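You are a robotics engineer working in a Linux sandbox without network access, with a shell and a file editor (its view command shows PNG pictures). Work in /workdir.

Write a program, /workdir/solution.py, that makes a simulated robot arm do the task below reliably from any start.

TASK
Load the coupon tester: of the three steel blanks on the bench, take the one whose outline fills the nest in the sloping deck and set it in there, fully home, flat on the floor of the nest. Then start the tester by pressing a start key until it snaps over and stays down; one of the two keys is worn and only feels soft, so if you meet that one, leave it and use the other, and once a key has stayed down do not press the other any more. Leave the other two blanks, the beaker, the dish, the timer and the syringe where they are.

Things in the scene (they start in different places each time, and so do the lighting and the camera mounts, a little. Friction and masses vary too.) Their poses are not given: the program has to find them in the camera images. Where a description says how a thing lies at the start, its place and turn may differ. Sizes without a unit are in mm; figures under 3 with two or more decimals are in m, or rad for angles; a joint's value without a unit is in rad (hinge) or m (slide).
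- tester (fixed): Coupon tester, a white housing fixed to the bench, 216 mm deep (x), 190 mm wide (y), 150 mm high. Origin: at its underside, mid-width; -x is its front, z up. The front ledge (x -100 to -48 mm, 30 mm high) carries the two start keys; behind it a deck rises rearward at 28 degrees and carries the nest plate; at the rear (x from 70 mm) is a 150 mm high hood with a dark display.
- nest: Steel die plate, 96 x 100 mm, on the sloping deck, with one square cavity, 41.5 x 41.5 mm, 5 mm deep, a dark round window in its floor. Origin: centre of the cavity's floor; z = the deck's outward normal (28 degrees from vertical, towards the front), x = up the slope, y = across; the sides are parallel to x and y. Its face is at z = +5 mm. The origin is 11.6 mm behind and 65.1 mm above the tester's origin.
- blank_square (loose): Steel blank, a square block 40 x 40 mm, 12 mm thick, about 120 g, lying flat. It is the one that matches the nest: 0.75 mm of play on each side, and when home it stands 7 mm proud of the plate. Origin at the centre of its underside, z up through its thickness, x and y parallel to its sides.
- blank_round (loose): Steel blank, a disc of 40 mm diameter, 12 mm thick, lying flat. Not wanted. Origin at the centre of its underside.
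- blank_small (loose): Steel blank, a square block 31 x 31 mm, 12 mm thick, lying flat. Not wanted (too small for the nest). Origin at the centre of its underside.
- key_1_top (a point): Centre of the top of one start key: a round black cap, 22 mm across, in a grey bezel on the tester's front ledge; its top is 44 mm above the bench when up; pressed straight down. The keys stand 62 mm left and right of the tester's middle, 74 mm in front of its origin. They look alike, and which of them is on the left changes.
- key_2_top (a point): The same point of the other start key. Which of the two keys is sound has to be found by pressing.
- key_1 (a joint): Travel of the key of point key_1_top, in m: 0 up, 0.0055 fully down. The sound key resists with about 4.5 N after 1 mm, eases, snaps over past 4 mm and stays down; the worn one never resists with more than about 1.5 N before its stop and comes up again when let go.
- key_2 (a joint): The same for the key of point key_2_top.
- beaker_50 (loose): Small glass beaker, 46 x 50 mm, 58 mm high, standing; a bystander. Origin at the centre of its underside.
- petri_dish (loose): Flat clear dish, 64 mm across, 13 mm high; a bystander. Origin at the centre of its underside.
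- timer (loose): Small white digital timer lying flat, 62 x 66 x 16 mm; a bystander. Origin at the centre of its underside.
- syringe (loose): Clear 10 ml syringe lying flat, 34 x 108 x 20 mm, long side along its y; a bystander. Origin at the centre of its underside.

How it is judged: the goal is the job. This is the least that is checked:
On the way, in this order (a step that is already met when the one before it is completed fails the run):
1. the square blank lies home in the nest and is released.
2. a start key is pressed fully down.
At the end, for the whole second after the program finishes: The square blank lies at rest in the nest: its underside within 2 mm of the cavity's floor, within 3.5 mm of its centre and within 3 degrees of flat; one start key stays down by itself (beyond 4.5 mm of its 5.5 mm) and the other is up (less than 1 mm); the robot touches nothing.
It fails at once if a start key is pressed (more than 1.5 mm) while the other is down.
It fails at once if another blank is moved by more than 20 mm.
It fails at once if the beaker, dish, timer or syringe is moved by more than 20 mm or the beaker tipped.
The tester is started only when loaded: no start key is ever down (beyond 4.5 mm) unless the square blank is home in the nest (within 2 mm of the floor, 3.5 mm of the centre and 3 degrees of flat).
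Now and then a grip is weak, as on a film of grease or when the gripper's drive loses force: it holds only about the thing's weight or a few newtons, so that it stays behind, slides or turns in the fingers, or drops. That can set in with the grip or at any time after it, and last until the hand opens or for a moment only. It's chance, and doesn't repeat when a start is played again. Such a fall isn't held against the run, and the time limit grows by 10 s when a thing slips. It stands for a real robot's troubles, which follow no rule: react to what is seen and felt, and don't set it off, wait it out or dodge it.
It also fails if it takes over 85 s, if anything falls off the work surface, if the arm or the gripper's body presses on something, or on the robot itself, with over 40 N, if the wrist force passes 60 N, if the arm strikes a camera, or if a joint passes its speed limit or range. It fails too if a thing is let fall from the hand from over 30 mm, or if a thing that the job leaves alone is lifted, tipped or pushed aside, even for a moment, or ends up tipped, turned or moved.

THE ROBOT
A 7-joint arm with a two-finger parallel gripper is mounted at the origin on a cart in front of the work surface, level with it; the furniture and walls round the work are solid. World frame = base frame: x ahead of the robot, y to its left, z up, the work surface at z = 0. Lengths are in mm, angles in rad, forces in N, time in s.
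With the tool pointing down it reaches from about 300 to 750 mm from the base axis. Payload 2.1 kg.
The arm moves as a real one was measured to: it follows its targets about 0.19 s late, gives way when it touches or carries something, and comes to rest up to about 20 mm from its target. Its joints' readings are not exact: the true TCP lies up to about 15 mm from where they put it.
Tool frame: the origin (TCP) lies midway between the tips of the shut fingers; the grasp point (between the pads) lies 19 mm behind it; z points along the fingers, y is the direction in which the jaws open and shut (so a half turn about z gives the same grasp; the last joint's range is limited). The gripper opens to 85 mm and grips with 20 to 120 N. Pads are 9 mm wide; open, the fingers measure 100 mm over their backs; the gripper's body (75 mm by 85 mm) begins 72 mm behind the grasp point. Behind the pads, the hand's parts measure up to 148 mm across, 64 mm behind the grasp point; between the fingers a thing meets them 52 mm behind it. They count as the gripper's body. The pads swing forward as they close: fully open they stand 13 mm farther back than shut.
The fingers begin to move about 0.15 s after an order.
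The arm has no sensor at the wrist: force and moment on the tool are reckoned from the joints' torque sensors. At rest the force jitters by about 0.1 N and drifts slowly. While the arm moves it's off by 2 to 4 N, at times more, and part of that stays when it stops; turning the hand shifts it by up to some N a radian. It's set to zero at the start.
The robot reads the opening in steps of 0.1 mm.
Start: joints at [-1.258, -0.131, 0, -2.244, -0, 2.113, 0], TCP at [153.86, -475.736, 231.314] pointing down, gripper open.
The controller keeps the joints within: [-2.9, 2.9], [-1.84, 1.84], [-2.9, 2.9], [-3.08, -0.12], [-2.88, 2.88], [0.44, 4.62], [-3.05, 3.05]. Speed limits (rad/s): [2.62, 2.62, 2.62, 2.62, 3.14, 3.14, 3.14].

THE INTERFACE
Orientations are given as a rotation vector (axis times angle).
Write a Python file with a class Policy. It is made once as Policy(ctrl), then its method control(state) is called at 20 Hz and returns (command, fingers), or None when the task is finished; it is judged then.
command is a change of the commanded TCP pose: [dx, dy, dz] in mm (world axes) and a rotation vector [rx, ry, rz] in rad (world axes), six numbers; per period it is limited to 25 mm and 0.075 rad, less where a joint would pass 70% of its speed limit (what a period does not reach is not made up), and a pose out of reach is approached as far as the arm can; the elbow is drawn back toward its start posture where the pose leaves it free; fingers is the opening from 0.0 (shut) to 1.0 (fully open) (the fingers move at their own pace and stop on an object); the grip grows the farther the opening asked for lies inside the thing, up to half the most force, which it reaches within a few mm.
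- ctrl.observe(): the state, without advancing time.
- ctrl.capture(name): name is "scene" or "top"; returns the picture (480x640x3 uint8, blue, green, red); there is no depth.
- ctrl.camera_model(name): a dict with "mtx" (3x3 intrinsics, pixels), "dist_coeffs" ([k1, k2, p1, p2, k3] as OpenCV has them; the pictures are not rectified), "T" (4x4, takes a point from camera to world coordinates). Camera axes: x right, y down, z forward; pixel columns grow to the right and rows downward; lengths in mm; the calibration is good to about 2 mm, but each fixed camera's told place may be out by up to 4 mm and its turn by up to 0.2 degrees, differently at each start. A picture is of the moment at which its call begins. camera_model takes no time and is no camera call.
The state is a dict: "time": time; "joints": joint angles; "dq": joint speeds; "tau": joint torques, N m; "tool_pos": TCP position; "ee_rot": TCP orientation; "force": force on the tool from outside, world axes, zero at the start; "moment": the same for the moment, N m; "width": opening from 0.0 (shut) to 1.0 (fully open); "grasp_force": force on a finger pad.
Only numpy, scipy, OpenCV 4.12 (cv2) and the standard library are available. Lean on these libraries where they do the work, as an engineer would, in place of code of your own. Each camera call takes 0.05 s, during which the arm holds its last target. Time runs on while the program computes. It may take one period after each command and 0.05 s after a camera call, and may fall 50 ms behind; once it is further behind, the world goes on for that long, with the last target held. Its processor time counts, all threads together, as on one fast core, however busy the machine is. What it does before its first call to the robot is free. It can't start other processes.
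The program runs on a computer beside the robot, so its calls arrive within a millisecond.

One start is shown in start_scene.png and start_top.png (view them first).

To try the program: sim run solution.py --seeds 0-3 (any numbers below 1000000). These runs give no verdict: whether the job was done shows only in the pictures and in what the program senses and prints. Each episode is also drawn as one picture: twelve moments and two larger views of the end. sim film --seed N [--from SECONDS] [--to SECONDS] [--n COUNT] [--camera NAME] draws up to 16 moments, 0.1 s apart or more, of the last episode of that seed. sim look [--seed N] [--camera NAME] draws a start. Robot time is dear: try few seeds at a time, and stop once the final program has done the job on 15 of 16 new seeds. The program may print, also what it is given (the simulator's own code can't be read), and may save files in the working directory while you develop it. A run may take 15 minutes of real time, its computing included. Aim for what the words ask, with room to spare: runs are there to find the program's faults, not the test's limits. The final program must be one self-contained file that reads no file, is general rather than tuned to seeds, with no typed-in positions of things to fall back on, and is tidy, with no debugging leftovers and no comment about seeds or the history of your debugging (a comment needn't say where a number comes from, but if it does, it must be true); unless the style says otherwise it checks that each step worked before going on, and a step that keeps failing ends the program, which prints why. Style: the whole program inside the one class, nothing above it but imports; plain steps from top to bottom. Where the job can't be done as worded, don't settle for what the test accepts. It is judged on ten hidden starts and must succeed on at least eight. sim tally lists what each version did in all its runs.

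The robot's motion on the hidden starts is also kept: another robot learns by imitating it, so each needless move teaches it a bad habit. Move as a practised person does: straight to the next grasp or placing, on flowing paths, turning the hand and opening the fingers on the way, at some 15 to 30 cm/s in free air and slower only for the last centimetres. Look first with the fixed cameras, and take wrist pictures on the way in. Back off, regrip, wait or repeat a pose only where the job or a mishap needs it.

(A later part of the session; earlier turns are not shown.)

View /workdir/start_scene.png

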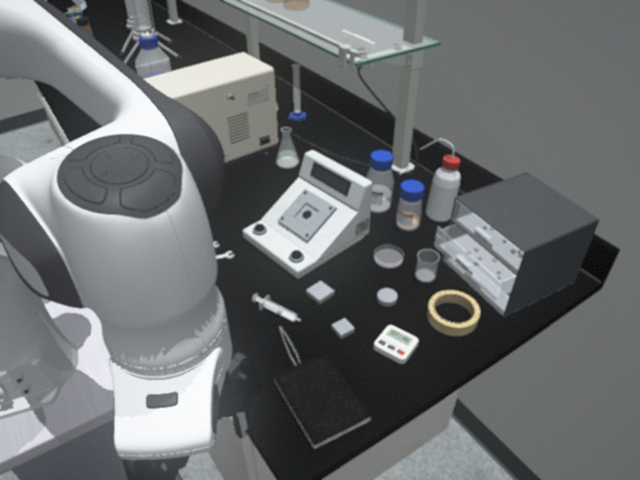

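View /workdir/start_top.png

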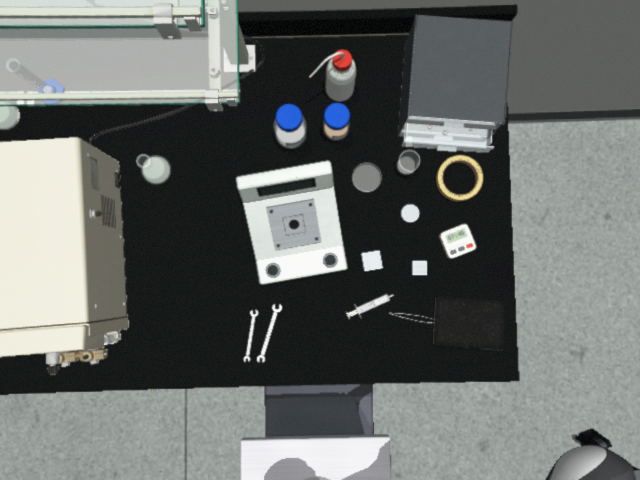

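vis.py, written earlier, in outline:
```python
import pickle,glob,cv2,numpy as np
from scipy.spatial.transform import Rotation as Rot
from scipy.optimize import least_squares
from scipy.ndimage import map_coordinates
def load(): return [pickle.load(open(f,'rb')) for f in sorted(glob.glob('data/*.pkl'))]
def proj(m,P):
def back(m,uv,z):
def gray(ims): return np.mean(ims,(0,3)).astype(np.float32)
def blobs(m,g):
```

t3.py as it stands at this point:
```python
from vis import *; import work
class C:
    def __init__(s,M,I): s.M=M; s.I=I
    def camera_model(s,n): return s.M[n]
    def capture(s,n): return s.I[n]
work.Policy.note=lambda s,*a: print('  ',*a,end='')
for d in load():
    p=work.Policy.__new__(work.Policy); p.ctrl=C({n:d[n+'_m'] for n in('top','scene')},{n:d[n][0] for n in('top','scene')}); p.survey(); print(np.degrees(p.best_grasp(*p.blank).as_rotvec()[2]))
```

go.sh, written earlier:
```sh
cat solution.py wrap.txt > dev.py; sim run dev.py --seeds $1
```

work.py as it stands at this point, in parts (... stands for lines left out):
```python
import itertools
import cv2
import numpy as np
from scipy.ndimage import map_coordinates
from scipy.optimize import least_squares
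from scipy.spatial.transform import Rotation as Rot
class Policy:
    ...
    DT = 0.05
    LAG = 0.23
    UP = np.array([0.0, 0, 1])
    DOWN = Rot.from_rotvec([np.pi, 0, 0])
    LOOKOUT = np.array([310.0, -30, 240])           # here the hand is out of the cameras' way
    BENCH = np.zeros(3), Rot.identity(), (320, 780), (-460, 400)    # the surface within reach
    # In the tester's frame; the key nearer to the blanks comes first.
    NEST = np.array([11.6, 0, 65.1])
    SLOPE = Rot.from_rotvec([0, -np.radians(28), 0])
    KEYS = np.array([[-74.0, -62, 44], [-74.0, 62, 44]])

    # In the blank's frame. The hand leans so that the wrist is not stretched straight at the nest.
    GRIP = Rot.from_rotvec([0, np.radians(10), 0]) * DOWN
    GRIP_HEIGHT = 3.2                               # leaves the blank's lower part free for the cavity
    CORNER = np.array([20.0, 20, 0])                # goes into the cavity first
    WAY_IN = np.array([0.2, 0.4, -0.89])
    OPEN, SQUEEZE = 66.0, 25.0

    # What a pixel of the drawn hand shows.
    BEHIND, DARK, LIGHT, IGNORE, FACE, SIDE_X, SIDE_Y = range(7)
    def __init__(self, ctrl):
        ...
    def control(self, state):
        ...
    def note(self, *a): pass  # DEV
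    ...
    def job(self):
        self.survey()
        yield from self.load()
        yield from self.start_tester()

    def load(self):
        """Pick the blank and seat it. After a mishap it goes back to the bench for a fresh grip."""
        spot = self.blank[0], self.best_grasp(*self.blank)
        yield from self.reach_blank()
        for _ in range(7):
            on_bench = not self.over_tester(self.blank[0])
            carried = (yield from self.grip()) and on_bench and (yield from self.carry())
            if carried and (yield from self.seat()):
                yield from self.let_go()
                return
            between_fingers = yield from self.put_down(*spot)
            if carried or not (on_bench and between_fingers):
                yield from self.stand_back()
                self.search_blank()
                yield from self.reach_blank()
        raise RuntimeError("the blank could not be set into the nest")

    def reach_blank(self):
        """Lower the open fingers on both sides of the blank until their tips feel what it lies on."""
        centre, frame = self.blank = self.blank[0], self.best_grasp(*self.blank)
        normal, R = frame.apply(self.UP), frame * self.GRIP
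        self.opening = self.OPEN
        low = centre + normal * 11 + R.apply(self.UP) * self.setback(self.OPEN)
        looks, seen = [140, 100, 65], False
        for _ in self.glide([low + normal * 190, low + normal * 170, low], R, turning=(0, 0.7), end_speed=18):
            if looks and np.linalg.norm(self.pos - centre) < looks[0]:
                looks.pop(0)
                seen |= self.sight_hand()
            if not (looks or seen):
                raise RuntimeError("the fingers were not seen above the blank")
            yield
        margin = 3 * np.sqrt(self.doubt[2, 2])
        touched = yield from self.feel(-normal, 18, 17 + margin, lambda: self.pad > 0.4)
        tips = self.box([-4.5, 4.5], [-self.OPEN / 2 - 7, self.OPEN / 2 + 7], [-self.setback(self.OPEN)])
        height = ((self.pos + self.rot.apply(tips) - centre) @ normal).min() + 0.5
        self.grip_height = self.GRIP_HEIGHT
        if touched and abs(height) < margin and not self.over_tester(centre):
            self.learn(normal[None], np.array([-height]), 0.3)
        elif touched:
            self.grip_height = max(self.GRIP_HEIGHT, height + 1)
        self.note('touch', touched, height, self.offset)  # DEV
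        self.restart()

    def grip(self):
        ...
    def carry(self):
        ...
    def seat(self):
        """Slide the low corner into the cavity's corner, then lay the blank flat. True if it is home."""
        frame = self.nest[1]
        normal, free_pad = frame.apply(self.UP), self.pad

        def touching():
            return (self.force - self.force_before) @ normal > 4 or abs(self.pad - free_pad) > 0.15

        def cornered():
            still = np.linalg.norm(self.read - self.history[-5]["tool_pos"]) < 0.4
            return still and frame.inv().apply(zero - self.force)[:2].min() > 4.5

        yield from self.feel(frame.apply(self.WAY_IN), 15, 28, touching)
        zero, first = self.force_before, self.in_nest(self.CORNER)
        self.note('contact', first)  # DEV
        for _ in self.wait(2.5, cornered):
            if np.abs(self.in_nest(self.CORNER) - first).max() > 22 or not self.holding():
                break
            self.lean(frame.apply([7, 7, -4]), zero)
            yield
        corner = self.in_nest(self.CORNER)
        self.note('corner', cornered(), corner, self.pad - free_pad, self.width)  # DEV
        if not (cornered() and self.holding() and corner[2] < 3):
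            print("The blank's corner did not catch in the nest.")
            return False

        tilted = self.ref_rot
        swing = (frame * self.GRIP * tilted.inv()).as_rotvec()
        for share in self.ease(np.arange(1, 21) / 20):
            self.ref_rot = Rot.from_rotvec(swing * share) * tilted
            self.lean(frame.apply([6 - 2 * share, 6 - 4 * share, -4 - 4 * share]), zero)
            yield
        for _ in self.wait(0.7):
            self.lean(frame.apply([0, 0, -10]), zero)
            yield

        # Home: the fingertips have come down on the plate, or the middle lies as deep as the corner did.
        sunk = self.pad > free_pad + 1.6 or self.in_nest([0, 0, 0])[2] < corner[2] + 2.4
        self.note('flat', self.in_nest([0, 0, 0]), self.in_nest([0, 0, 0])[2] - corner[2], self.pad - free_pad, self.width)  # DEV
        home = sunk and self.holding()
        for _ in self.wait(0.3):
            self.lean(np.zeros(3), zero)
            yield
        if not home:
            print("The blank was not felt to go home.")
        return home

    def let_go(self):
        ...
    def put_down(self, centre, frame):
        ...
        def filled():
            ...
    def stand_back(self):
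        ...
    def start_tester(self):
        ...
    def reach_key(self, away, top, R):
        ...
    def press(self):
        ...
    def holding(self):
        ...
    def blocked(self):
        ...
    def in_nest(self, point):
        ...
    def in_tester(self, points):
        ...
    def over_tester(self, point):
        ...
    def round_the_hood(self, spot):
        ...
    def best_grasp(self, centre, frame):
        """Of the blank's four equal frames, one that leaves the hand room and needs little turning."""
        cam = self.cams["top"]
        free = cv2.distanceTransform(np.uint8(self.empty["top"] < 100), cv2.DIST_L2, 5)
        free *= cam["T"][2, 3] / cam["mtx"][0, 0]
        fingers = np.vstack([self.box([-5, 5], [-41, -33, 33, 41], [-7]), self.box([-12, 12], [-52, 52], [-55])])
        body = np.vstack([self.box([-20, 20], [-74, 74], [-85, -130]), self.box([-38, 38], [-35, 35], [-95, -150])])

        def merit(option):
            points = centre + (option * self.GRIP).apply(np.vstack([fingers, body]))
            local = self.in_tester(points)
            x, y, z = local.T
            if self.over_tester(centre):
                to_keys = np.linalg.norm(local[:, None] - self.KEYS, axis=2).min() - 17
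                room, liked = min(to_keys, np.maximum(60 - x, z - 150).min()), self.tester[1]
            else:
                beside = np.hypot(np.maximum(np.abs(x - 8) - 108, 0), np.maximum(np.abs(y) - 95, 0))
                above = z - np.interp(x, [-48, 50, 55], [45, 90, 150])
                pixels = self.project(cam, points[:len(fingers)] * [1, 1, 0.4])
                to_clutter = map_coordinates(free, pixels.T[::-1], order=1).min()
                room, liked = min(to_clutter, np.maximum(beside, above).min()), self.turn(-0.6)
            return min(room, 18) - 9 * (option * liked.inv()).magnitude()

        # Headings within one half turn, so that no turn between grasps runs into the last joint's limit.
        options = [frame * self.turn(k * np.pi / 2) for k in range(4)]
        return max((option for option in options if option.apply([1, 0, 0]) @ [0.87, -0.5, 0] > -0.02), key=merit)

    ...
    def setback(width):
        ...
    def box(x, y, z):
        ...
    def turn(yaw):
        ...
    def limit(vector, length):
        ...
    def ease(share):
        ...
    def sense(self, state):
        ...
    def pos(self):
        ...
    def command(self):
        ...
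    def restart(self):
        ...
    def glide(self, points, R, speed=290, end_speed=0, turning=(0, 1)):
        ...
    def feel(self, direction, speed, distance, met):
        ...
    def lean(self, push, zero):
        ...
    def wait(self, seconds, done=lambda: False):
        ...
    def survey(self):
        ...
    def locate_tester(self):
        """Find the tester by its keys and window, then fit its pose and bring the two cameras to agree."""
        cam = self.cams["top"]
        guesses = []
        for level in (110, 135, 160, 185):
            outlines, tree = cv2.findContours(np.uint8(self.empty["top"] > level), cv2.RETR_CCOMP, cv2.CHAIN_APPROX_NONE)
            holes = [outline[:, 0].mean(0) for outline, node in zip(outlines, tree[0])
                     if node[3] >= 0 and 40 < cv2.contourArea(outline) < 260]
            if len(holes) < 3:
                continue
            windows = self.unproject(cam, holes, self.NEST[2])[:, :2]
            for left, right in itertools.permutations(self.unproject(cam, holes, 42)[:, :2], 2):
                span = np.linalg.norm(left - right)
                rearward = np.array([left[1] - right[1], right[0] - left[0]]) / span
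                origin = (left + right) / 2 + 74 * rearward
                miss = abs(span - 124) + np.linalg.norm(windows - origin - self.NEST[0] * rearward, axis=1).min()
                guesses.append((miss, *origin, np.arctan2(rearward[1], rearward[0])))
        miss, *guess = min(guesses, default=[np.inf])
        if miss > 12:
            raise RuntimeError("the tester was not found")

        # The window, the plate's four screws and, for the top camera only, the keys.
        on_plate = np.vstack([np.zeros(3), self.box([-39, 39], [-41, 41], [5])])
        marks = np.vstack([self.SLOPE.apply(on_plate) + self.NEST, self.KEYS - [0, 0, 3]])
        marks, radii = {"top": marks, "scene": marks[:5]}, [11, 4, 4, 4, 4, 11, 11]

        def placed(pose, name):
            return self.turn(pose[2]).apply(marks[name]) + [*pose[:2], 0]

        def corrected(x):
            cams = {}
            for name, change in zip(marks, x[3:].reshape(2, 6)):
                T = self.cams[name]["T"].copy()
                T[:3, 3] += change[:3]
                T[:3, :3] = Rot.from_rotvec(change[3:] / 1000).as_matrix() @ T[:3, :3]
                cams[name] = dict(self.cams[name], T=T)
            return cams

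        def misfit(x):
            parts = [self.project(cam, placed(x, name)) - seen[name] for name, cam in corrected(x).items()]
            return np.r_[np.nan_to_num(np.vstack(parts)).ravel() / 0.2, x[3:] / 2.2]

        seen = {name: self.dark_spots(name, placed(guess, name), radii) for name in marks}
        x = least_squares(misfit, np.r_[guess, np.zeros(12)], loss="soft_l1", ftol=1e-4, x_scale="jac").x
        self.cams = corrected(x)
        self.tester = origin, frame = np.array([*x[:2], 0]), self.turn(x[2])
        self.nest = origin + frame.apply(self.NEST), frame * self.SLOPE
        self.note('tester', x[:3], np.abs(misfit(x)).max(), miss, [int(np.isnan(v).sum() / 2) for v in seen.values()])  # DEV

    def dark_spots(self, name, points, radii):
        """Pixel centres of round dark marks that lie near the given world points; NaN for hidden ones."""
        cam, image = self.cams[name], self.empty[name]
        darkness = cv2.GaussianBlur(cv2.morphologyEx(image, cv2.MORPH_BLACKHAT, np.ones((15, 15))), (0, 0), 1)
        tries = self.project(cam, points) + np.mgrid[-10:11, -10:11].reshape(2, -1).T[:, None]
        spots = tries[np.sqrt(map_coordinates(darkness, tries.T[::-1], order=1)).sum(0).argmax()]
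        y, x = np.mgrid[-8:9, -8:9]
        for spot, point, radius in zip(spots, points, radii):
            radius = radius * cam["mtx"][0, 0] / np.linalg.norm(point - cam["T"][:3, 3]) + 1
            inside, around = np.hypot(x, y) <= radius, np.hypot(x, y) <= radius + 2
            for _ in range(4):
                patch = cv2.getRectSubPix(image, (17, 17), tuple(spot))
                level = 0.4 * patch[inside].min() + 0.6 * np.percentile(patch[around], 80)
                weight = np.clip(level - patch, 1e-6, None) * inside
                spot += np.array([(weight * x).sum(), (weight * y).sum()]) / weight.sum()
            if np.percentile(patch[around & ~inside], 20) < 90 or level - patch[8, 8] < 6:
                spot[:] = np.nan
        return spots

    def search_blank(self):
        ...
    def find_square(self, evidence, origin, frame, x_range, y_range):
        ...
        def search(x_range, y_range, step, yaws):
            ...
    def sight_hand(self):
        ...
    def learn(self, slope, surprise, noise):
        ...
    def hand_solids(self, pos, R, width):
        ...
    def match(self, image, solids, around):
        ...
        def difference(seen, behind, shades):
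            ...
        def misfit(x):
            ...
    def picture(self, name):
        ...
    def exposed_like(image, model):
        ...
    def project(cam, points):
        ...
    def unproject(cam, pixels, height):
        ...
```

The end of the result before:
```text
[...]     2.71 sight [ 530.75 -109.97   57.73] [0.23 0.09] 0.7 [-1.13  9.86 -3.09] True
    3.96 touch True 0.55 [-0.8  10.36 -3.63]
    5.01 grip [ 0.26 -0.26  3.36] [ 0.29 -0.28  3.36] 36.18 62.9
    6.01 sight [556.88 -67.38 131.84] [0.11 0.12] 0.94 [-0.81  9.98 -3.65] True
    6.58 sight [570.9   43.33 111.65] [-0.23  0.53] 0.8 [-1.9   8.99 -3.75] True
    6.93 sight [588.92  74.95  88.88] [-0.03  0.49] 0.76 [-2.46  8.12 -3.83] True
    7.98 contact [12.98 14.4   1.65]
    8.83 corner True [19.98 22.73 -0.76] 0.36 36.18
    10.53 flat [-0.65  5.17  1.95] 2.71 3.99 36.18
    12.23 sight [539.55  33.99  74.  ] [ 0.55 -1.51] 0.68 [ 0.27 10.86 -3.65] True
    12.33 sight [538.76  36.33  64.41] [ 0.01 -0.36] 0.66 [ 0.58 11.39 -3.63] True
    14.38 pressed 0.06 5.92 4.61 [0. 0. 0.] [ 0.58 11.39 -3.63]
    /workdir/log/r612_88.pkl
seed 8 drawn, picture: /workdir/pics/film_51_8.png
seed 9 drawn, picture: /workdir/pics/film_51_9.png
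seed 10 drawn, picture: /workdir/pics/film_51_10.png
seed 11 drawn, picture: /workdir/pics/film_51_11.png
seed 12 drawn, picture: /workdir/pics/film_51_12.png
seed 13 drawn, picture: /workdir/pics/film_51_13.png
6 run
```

```bash
cd /workdir; python3 - <<'E'
s=open('work.py').read()
def rep(a,b):
    global s
    assert a in s,a
    s=s.replace(a,b)
def sub(a,b,new):
    global s
    i=s.index(a); j=s.index(b,i); s=s[:i]+new+s[j:]
rep("GRIP_HEIGHT = 3.2 ","GRIP_HEIGHT = 3.5 ")
sub("        guesses = []\n","        # The window, the plate",'''        # Only the large white housing is searched for dark holes, at several grey levels.
        white = cv2.morphologyEx(np.uint8(image > 160), cv2.MORPH_OPEN, np.ones((5, 5)))
        housing = cv2.morphologyEx(white, cv2.MORPH_CLOSE, np.ones((21, 21)))
        guesses = []
        for level in (110, 135, 160, 185):
            holes = np.uint8(image < level) * housing
            _, _, stats, holes = cv2.connectedComponentsWithStats(holes)
            holes = holes[(stats[:, cv2.CC_STAT_AREA] > 30) & (stats[:, cv2.CC_STAT_AREA] < 240)]
            if len(holes) < 3:
                continue
            windows = self.unproject(cam, holes, self.NEST[2])[:, :2]
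            for left, right in itertools.permutations(self.unproject(cam, holes, 42)[:, :2], 2):
                span = np.linalg.norm(left - right)
                rearward = np.array([left[1] - right[1], right[0] - left[0]]) / span
                origin = (left + right) / 2 + 74 * rearward
                miss = abs(span - 124) + np.linalg.norm(windows - origin - self.NEST[0] * rearward, axis=1).min()
                if all(low < value < high for value, (low, high) in zip(origin, self.BENCH[2:])):
                    guesses.append((miss, *origin, np.arctan2(rearward[1], rearward[0])))
        miss, *guess = min(guesses, default=[np.inf])
        if miss > 12:
            raise RuntimeError("the tester was not found")

''')
rep('''agree."""
        cam = self.cams["top"]
''','''agree."""
        cam, image = self.cams["top"], self.empty["top"]
''')
rep("""        self.cams = corrected(x)
""","""        if np.isnan(seen["top"][:, 0]).sum() > 2 or np.median(np.abs(misfit(x))) > 2:
            raise RuntimeError("the tester's marks do not fit")
        self._res = misfit(x)[:24] * 0.2  # DEV
        self.cams = corrected(x)
""")
rep("""                level = 0.4 * patch[inside].min() + 0.6 * np.percentile(patch[around], 80)
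                weight = np.clip(level - patch, 1e-6, None) * inside
""","""                contrast = np.percentile(patch[around], 80) - patch[inside].min()
                weight = np.clip(patch[inside].min() + 0.45 * contrast - patch, 1e-6, None) * inside
""")
rep("or level - patch[8, 8] < 6:","or contrast < 12:")
rep("np.abs(misfit(x)).max(), miss,","np.median(np.abs(misfit(x))), miss,")
open('work.py','w').write(s)
E
cat > t3.py <<'E'
from vis import *; import work,time
class C:
    def __init__(s,M,I): s.M=M; s.I=I
    def camera_model(s,n): return s.M[n]
    def capture(s,n): return s.I[n]
work.Policy.note=lambda s,*a: print('  ',*[np.round(x,2) if not isinstance(x,str) else x for x in a],end='')
R=[]
for d in load():
    p=work.Policy.__new__(work.Policy); p.ctrl=C({n:d[n+'_m'] for n in('top','scene')},{n:d[n][0] for n in('top','scene')}); t=time.process_time(); p.survey(); print(round(time.process_time()-t,2)); R.append(p._res)
print(np.array(R).round(1))
E
OMP_NUM_THREADS=1 python3 t3.py
```

```text
   tester [590.97 133.88   0.22] 4.55 0.29 [0 0]   blank 0.95 [ 660. -127.    0.] [ 0.   0.  54.5]0.23
   tester [567.9   99.69  -0.24] 2.15 1.26 [0 0]   blank 0.95 [ 500. -154.    0.] [ 0.   0.  50.5]0.2
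   tester [548.68 115.18   0.04] 1.06 0.91 [0 0]   blank 0.95 [ 598. -225.    0.] [ 0.  0. 60.]0.17
   tester [584.3  174.71  -0.2 ] 1.84 3.43 [0 0]   blank 0.94 [ 595. -214.    0.] [ 0.  0. 61.]0.16
   tester [615.56 173.37  -0.11] 0.49 0.24 [0 0]   blank 0.94 [ 666. -198.    0.] [ 0.  0. 11.]0.61
   tester [608.82 114.53  -0.21] 0.76 0.98 [0 0]   blank 0.95 [554. -38.   0.] [ 0.  0. 13.]0.54
   tester [585.53  12.13  -0.06] 1.39 0.59 [0 0]   blank 0.95 [ 575. -186.    0.] [ 0.   0.  36.5]0.15
   tester [627.74  75.84  -0.14] 0.61 0.62 [0 0]   blank 0.95 [ 489. -167.    0.] [ 0.  0. -3.]0.56
   tester [558.86 188.81   0.15] 0.42 0.58 [0 1]   blank 0.95 [541.   6.   0.] [ 0.  0. 42.]0.66
   tester [540.56 193.1    0.14] 3.94 0.36 [0 1]   blank 0.95 [ 583. -203.    0.] [ 0.  0. 46.]0.33
   tester [626.82  64.4   -0.18] 1.13 0.64 [0 0]   blank 0.95 [ 562. -344.    0.] [ 0.  0. 48.]0.17
   tester [533.68  29.16  -0.23] 1.52 2.38 [0 0]   blank 0.95 [ 504. -251.    0.] [ 0.   0.  34.5]0.14
   tester [634.81 191.76  -0.16] 0.81 0.92 [0 0]   blank 0.95 [590. -70.   0.] [ 0.  0. 42.]0.46
   tester [612.7   88.49  -0.12] 1.26 0.74 [0 0]   blank 0.95 [ 536. -120.    0.] [ 0.   0.  84.5]0.21
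   tester [534.14 213.7    0.18] 0.48 1.46 [0 0]   blank 0.95 [ 570. -324.    0.] [ 0.  0. 48.]0.21
   tester [623.54 133.9   -0.23] 2.17 0.93 [0 0]   blank 0.95 [ 510. -156.    0.] [ 0.  0. 45.]0.32
[[ 0.   0.1 -0.1 -0.1 -0.  -0.  -0.  -0.1  0.  -0.   0.1  0.1 -0.   0.  -0.1  0.1 -0.  -0.1  0.1 -0.1  0.1  0.  -0.1  0. ]
 [ 0.1  0.   0.2 -0.1  0.1 -0.  -0.  -0.2  0.1  0.  -0.4  0.1 -0.2  0.1 -0.   0.2  0.2  0.1  0.1 -0.1 -0.1 -0.2 -0.1 -0. ]
 [-0.  -0.1 -0.2 -0.1  0.  -0.  -0.1 -0.   0.1 -0.1 -0.   0.2  0.1  0.4  0.   0.  -0.1  0.2 -0.1 -0.   0.1 -0.1  0.  -0.1]
 [ 0.2  0.1  0.3 -0.   0.2  0.1 -0.1 -0.2  0.   0.1 -1.1 -0.2 -1.3  0.2  0.   0.3 -0.2 -0.4  0.1  0.1  0.  -0.1  0.1 -0. ]
 [ 0.   0.   0.1 -0.  -0.2 -0.1 -0.1 -0.1 -0.  -0.1  0.2  0.3 -0.   0.1  0.1  0.4 -0.3 -0.2  0.   0.1 -0.1 -0.3  0.3  0. ]
 [-0.  -0.  -0.  -0.1  0.  -0.1  0.  -0.  -0.1 -0.   0.2  0.1 -0.1  0.1 -0.   0.1 -0.1  0.1  0.1 -0.2 -0.1  0.   0.  -0.1]
 [-0.   0.1 -0.1  0.  -0.   0.1 -0.   0.1  0.1  0.   0.  -0.2  0.  -0.2 -0.   0.   0.1 -0.  -0.   0.  -0.1 -0.   0.1 -0. ]
 [ 0.   0.   0.   0.   0.1 -0.1 -0.  -0.1 -0.  -0.2 -0.   0.2 -0.   0.1 -0.   0.1  0.1  0.  -0.  -0.1  0.   0.1 -0.1 -0. ]
 [ 0.  -0.1  0.1 -0.2 -0.1 -0.1 -0.  -0.1  0.   0.  -0.1  0.2  0.1  0.2 -0.   0.1 -0.  -0.   0.   0.  -0.  -0.   0.1 -0. ]
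 [ 0.   0.1 -0.   0.1 -0.   0.   0.1  0.  -0.   0.1  0.1 -0.2 -0.1 -0.1 -0.   0.   0.2 -0.1  0.   0.  -0.2  0.1  0.1 -0. ]
 [-0.1  0.   0.1 -0.1  0.  -0.1 -0.1  0.1 -0.1 -0.2  0.1  0.3  0.   0.1 -0.1  0.   0.1 -0.   0.  -0.  -0.1  0.1  0.  -0.1]
 [ 0.1  0.1  0.2 -0.   0.1  0.1  0.  -0.  -0.   0.1 -0.2 -0.3 -0.3 -0.1 -0.1 -0.   0.1  0.1 -0.  -0.   0.1  0.   0.  -0.1]
 [-0.   0.1  0.   0.   0.1 -0.1 -0.1 -0.1 -0.   0.   0.2  0.1 -0.1  0.   0.2  0.2 -0.2 -0.3  0.   0.1 -0.3 -0.5  0.3  0.2]
 [-0.1  0.  -0.1  0.  -0.1 -0.1 -0.  -0.1  0.1 -0.1  0.1  0.2  0.1  0.1 -0.1  0.1  0.  -0.1 -0.  -0.   0.2  0.  -0.   0. ]
 [-0.  -0.  -0.3  0.   0.2 -0.2 -0.1 -0.1 -0.  -0.1  0.1  0.5  0.   0.4 -0.1  0.1  0.1 -0.   0.  -0.1 -0.   0.1 -0.  -0. ]
 [-0.   0.1 -0.1  0.   0.  -0.1 -0.1  0.   0.  -0.   0.2  0.1  0.1 -0.1 -0.   0.2  0.  -0.2  0.1  0.1 -0.1 -0.1 -0.1  0.1]]
```

```bash
cd /workdir; python3 - <<'E'
s=open('work.py').read()
def rep(a,b):
    global s
    assert a in s,a
    s=s.replace(a,b)
rep("max(self.GRIP_HEIGHT, height + 1)","np.clip(height + 1, self.GRIP_HEIGHT, 6)")
rep("""        spot = self.blank[0], self.best_grasp(*self.blank)
        yield from self.reach_blank()
""","""        yield from self.reach_blank()
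        spot = self.blank
""")
rep("""            carried = (yield""","""            if on_bench:
                spot = self.blank
            carried = (yield""")
open('work.py','w').write(s)
E
cat > mis.txt <<'E'

Dev=Policy
class Policy(Dev):
    once=True; weak=False
    def carry(s):
        if s.once and int(s.tester[0][0])==558:
            s.once=False; s.in_hand=s.in_hand+[-14,0,0]; s.sight_hand=lambda:True; print('MISS')
            r=yield from super().carry(); del s.sight_hand; return r
        return (yield from super().carry())
    def lean(s,p,z):
        if s.once and int(s.tester[0][0])==612: s.once=False; s.opening=39.6; print('LOOSE')
        return super().lean(p,z)
    def seat(s):
        if not (s.once and int(s.tester[0][0])==584): return (yield from super().seat())
        s.once=False
        o,F=s.nest; x,y,z,yaw=(10,-28,15,.4); print('DROP')
        yield from s.glide([s.ref+F.apply([0,0,30]),o+F.apply([x,y,z+30]),o+F.apply([x,y,z+6])],F*s.turn(yaw)*s.GRIP); yield from s.wait(.5)
        yield from s.let_go(); yield from s.wait(.5)
        return False
E
sh go.sh 2,8,13 mis.txt | grep -v "sight.*True"
```

```text
seed 2: ran (41.45 s, 0.1 s of it while the program computed)
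  peaks (forces smoothed over 0.04 s; joint_speed as a share of its limit): {'wrist_N': 16.57, 'joint_speed': 0.37}
  printed:
    0.00 tester [584.42 174.74  -0.2 ] 1.94 3.43 [0, 0]
    0.00 blank 0.94 [ 595. -214.    0.] [ 0.  0. 61.]
    3.95 touch True 1.09 [ 1.06 12.14 -4.21]
    5.00 grip [0.75 0.01 3.5 ] [-0.14  0.04  3.58] 36.04 62.64
    DROP
    12.55 find 0.69 [497.  191.5  30. ] [-89.  -1.  30.] [ 0.  0. 28.]
    15.75 touch True -0.41 [-2.11 13.29 -4.2 ]
    16.80 grip [ 1.15 -0.81  3.71] [-0.5  -0.77  3.86] 36.04 62.16
    20.65 put True [ 598.91 -215.76    4.12] [ 599.48 -214.74    0.  ] [-0.15  0.15  4.44]
    23.45 find 0.92 [ 604. -213.    0.] [  96.46 -376.06    0.  ] [ 0.   0.  71.5]
    27.05 touch True 0.83 [ 0.83 11.83 -4.69]
    28.15 grip [ 0.13 -0.23  3.44] [ 0.5  -0.21  3.41] 36.04 62.61
    32.40 contact [13.32 13.4   0.42]
    33.60 corner True [25.53 28.62 -2.04] 1.24 36.04
    35.30 flat [ 4.57 10.85  1.46] 3.51 5.19 36.04
    39.25 pressed -1.66 5.46 4.62 [0. 0. 0.] [-0.71 13.57 -4.69]
    /workdir/log/r584_174.pkl
seed 8: ran (34.78 s, 0.47 s of it while the program computed)
  peaks (forces smoothed over 0.04 s; joint_speed as a share of its limit): {'wrist_N': 18.6, 'joint_speed': 0.47}
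  printed:
    0.00 tester [558.84 188.82   0.15] 0.43 0.58 [0, 1]
    0.00 blank 0.95 [541.   6.   0.] [ 0.  0. 42.]
    4.93 touch True 1.11 [-0.23 10.47 -4.11]
    5.98 grip [-0.91  0.42  3.95] [1.58 0.37 3.74] 36.04 62.48
    MISS
    8.18 contact [10.55 11.44  8.37]
    9.13 corner False [33.75 30.54  7.06] 0.44 36.04
    The blank's corner did not catch in the nest.
    11.98 put True [543.22   5.79   3.31] [533.65  -2.83   0.  ] [-1.38  0.01  4.72]
    14.78 find 0.87 [546.   7.   0.] [ -39.03 -178.04    0.  ] [ 0.    0.   35.67]
    18.38 touch True 0.77 [-0.25  9.9  -4.85]
    19.43 grip [0.59 0.33 3.63] [0.02 0.3  3.69] 36.04 62.34
    22.48 contact [13.05 14.78  0.78]
    23.57 corner True [17.39 24.56 -1.54] 0.4 36.04
    25.27 flat [-3.    6.23 -0.55] 0.99 6.09 36.04
    29.18 pressed -1.42 5.71 0.99 [1.05 0.83] [ 0.62 10.98 -4.9 ]
    32.58 pressed -1.55 5.93 4.57 [0. 0. 0.] [-0.61 10.77 -4.96]
    /workdir/log/r558_188.pkl
seed 13: ran (35.9 s, 0.05 s of it while the program computed)
  peaks (forces smoothed over 0.04 s; joint_speed as a share of its limit): {'wrist_N': 16.7, 'joint_speed': 0.46}
  printed:
    0.00 tester [612.69  88.48  -0.12] 1.31 0.74 [0, 0]
    0.00 blank 0.95 [ 536. -120.    0.] [ 0.   0.  84.5]
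    3.95 touch True 0.49 [-0.7  10.41 -3.59]
    5.00 grip [ 0.32 -0.27  3.68] [ 0.28 -0.29  3.68] 36.04 62.77
    7.95 contact [13.02 14.63  1.22]
    LOOSE
    8.15 corner False [15.33 16.35  1.11] -56.63 39.38
    The blank's corner did not catch in the nest.
    10.55 find 0.68 [627.22  82.66  66.98] [15.13 -4.   66.98] [  0.24 -28.    -0.98]
    13.30 touch True 6.13 [-2.49  7.75 -3.83]
    14.30 grip [-0.65  0.31  7.15] [1.84 0.32 6.94] 36.33 61.53
    17.25 put True [ 537.67 -120.98    4.92] [ 538.28 -121.03   -0.  ] [-2.01  0.45  4.49]
    19.65 find 0.9 [ 536. -120.    0.] [ -50.57 -216.31    0.  ] [0.   0.   4.04]
    22.70 touch True 0.97 [-1.04 10.04 -4.64]
    23.75 grip [0.93 0.83 3.72] [-0.32  0.82  3.82] 36.04 62.28
    26.70 contact [12.91 14.98  0.93]
    28.00 corner True [20.59 24.04 -0.93] 0.22 36.04
    29.70 flat [-0.47  5.23  0.52] 1.45 6.42 36.04
    33.70 pressed -0.88 5.9 4.58 [0. 0. 0.] [ 1.11 12.43 -4.57]
    /workdir/log/r612_88.pkl
seed 2 drawn, picture: /workdir/pics/film_54_2.png
seed 8 drawn, picture: /workdir/pics/film_54_8.png
seed 13 drawn, picture: /workdir/pics/film_54_13.png
3 run
```

```bash
cd /workdir; python3 - <<'E'
s=open('work.py').read()
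def rep(a,b):
    global s
    assert a in s,a
    s=s.replace(a,b)
rep("first).max() > 22","first).max() > 25")
rep("""        yield from self.start_tester()
""","""        yield from self.start_tester()
        print("The blank is home and the tester is started.")
""")
open('work.py','w').write(s)
E
cat > fin.sh <<'E'
grep -v '# DEV' work.py | cat -s > solution.py
E
sh fin.sh; grep -n "note\|_dbg\|_fit\b" solution.py; awk 'length>125' solution.py; sim run solution.py --seeds 100-107
```

```text
seed 100: ran (20.62 s, 0.07 s of it while the program computed)
  peaks (forces smoothed over 0.04 s; joint_speed as a share of its limit): {'wrist_N': 16.18, 'joint_speed': 0.34}
  printed:
    The blank is home and the tester is started.
seed 101: ran (21.27 s, 0.12 s of it while the program computed)
  peaks (forces smoothed over 0.04 s; joint_speed as a share of its limit): {'wrist_N': 18.84, 'joint_speed': 0.41}
  printed:
    The grip gave way while carrying.
    The blank is home and the tester is started.
seed 102: ran (17.27 s, 0.17 s of it while the program computed)
  peaks (forces smoothed over 0.04 s; joint_speed as a share of its limit): {'wrist_N': 16.44, 'joint_speed': 0.34}
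  printed:
    The blank is home and the tester is started.
seed 103: ran (20.02 s, 0.32 s of it while the program computed)
  peaks (forces smoothed over 0.04 s; joint_speed as a share of its limit): {'wrist_N': 15.63, 'joint_speed': 0.41}
  printed:
    The blank is home and the tester is started.
seed 104: ran (20.63 s, 0.08 s of it while the program computed)
  peaks (forces smoothed over 0.04 s; joint_speed as a share of its limit): {'wrist_N': 14.8, 'joint_speed': 0.37}
  printed:
    The blank is home and the tester is started.
seed 105: ran (18.57 s, 0.17 s of it while the program computed)
  peaks (forces smoothed over 0.04 s; joint_speed as a share of its limit): {'wrist_N': 16.6, 'joint_speed': 0.47}
  printed:
    The blank is home and the tester is started.
seed 106: ran (20.88 s, 0.13 s of it while the program computed)
  peaks (forces smoothed over 0.04 s; joint_speed as a share of its limit): {'wrist_N': 16.27, 'joint_speed': 0.4}
  printed:
    The blank is home and the tester is started.
seed 107: ran (22.91 s, 0.06 s of it while the program computed)
  peaks (forces smoothed over 0.04 s; joint_speed as a share of its limit): {'wrist_N': 18.57, 'joint_speed': 0.41}
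  printed:
    The grip gave way while carrying.
    The blank is home and the tester is started.
seed 100 drawn, picture: /workdir/pics/film_62_100.png
seed 101 drawn, picture: /workdir/pics/film_62_101.png
seed 102 drawn, picture: /workdir/pics/film_62_102.png
seed 103 drawn, picture: /workdir/pics/film_62_103.png
seed 104 drawn, picture: /workdir/pics/film_62_104.png
seed 105 drawn, picture: /workdir/pics/film_62_105.png
seed 106 drawn, picture: /workdir/pics/film_62_106.png
seed 107 drawn, picture: /workdir/pics/film_62_107.png
8 run
```

```bash
cd /workdir; cat > ends.py <<'E'
import cv2,sys,glob,numpy as np
T=[]
for s in range(int(sys.argv[1]),int(sys.argv[2])+1):
    im=cv2.imread(sorted(glob.glob(f'pics/film_*_{s}.png'))[-1]); a=im[780:1020,130:470]; b=im[790:980,770:1040]
    t=np.vstack([cv2.resize(a,(480,340),interpolation=cv2.INTER_CUBIC),cv2.resize(b,(480,338),interpolation=cv2.INTER_CUBIC)]); cv2.putText(t,str(s),(5,20),0,.7,(0,255,255),2); T.append(t)
cv2.imwrite('z0.png',np.vstack([np.hstack(T[:4]),np.hstack(T[4:])]))
E
python3 ends.py 100 107; sim tally | tail -3
```

View /workdir/z0.png

```text
version 11, dev.py: 6 runs, on seeds 8-13; peak wrist force 19 N, highest fall 1 mm, largest shift of a thing to be left alone 0 mm
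version 12, dev.py: 3 runs, on seeds 2,8,13; peak wrist force 19 N, highest fall 4 mm, largest shift of a thing to be left alone 0 mm
version 13, solution.py as it stands: 8 runs, on seeds 100-107; peak wrist force 19 N, highest fall 1 mm, largest shift of a thing to be left alone 0 mm
```

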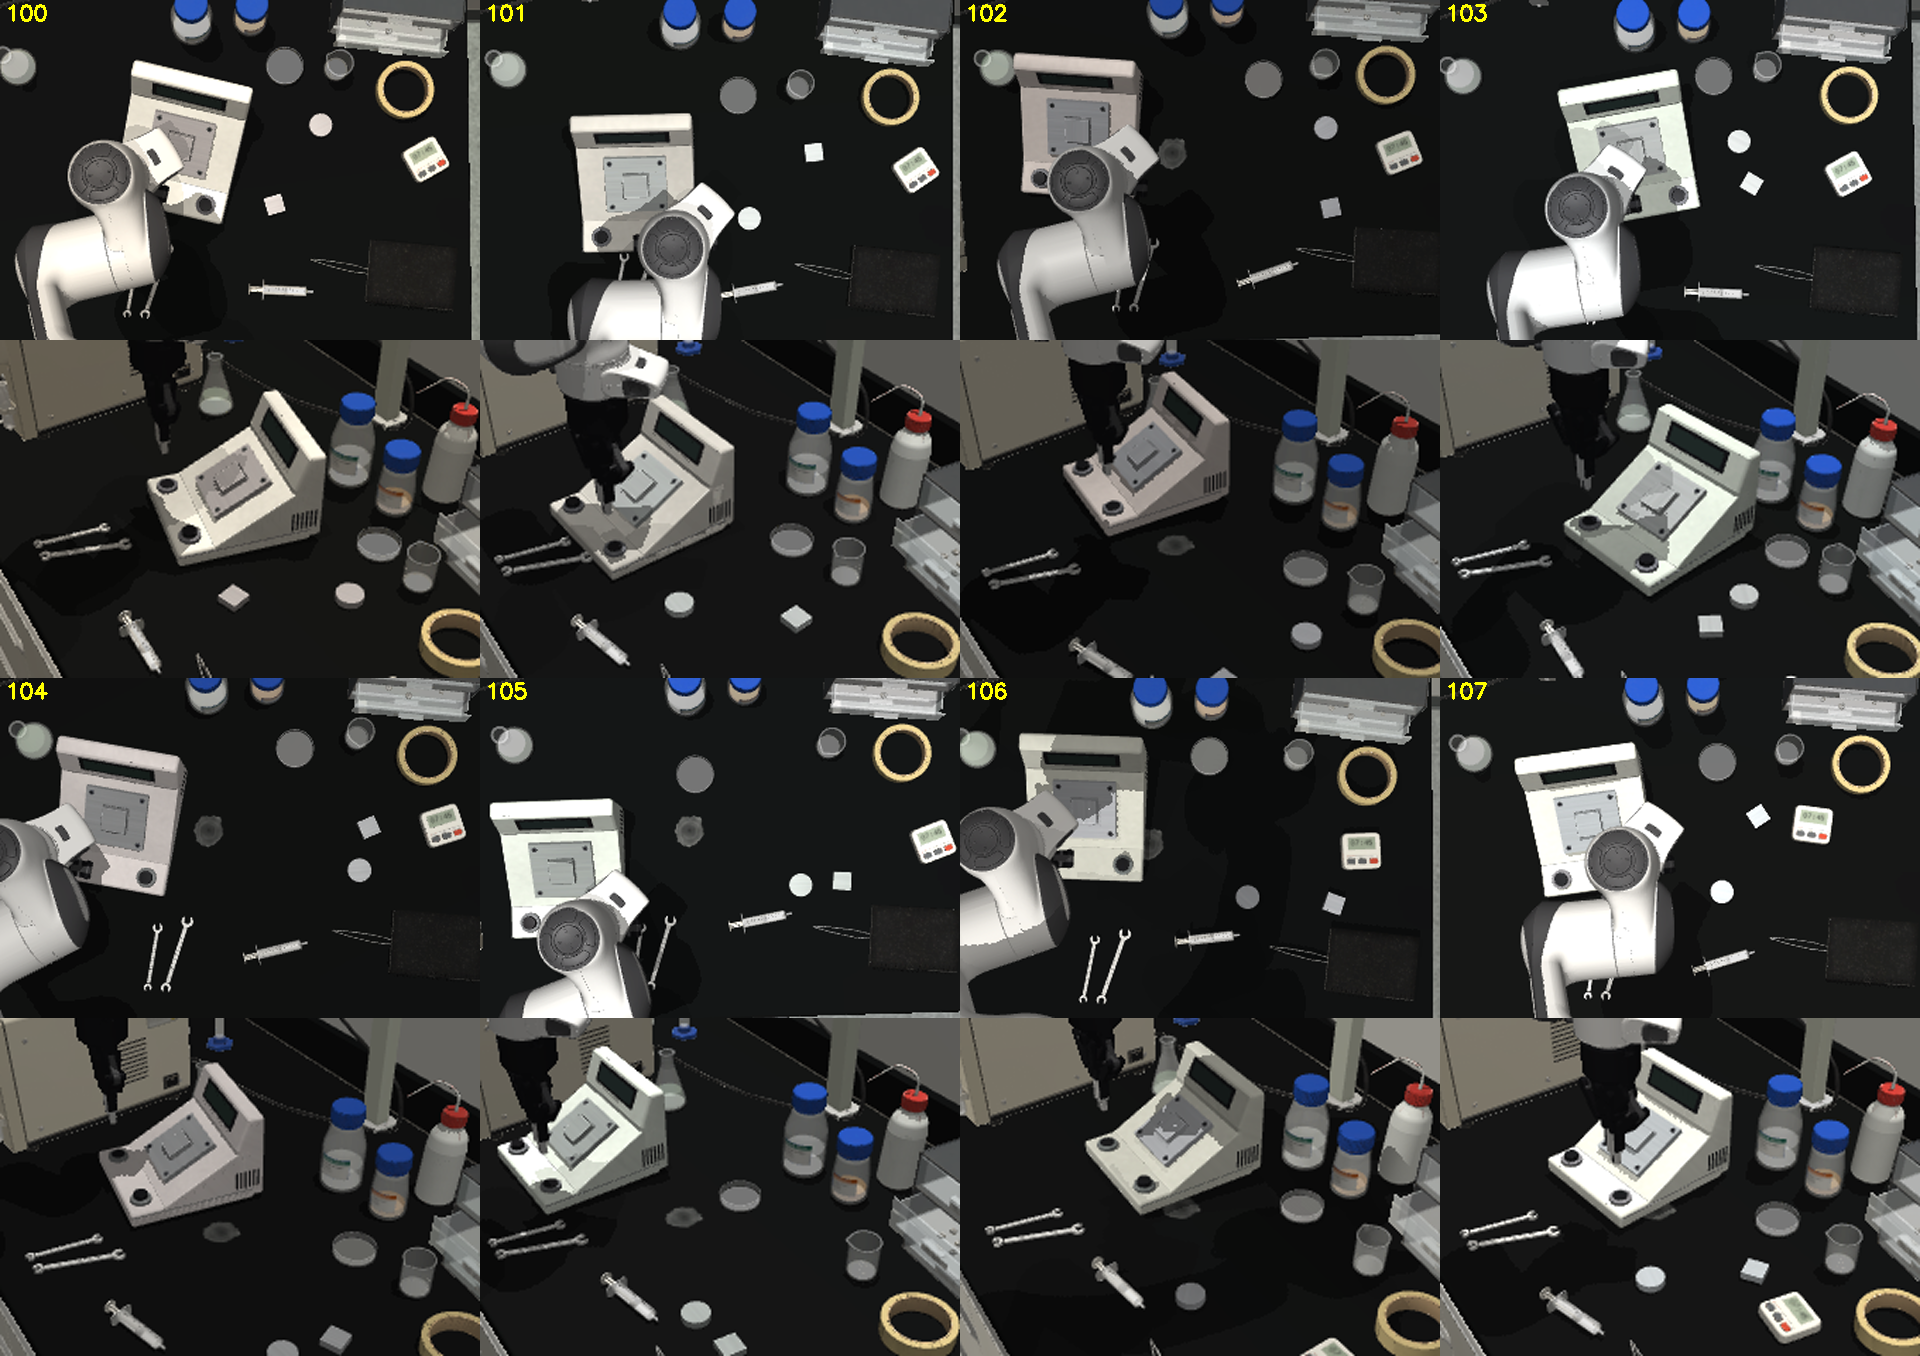

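```bash
cd /workdir; sim run solution.py --seeds 108-115 | grep -v drawn; python3 ends.py 108 115; sim tally | tail -1
```

View /workdir/z0.png

```text
seed 108: ran (17.67 s, 0.22 s of it while the program computed)
  peaks (forces smoothed over 0.04 s; joint_speed as a share of its limit): {'wrist_N': 16.7, 'joint_speed': 0.4}
  printed:
    The blank is home and the tester is started.
seed 109: ran (23.66 s, 0.16 s of it while the program computed)
  peaks (forces smoothed over 0.04 s; joint_speed as a share of its limit): {'wrist_N': 14.93, 'joint_speed': 0.41}
  printed:
    The grip gave way while carrying.
    The blank is home and the tester is started.
seed 110: ran (21.0 s, 0.4 s of it while the program computed)
  peaks (forces smoothed over 0.04 s; joint_speed as a share of its limit): {'wrist_N': 15.89, 'joint_speed': 0.39}
  printed:
    The blank is home and the tester is started.
seed 111: ran (21.68 s, 0.48 s of it while the program computed)
  peaks (forces smoothed over 0.04 s; joint_speed as a share of its limit): {'wrist_N': 16.17, 'joint_speed': 0.37}
  printed:
    The blank is home and the tester is started.
seed 112: ran (21.61 s, 0.11 s of it while the program computed)
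  peaks (forces smoothed over 0.04 s; joint_speed as a share of its limit): {'wrist_N': 16.28, 'joint_speed': 0.3}
  printed:
    The blank is home and the tester is started.
seed 113: ran (17.01 s, 0.26 s of it while the program computed)
  peaks (forces smoothed over 0.04 s; joint_speed as a share of its limit): {'wrist_N': 19.89, 'joint_speed': 0.41}
  printed:
    The blank is home and the tester is started.
seed 114: ran (21.1 s, 0.35 s of it while the program computed)
  peaks (forces smoothed over 0.04 s; joint_speed as a share of its limit): {'wrist_N': 17.67, 'joint_speed': 0.41}
  printed:
    The blank is home and the tester is started.
seed 115: ran (18.63 s, 0.38 s of it while the program computed)
  peaks (forces smoothed over 0.04 s; joint_speed as a share of its limit): {'wrist_N': 16.47, 'joint_speed': 0.4}
  printed:
    The blank is home and the tester is started.
8 run
version 13, solution.py as it stands: 16 runs, on seeds 100-115; peak wrist force 20 N, highest fall 1 mm, largest shift of a thing to be left alone 0 mm
```

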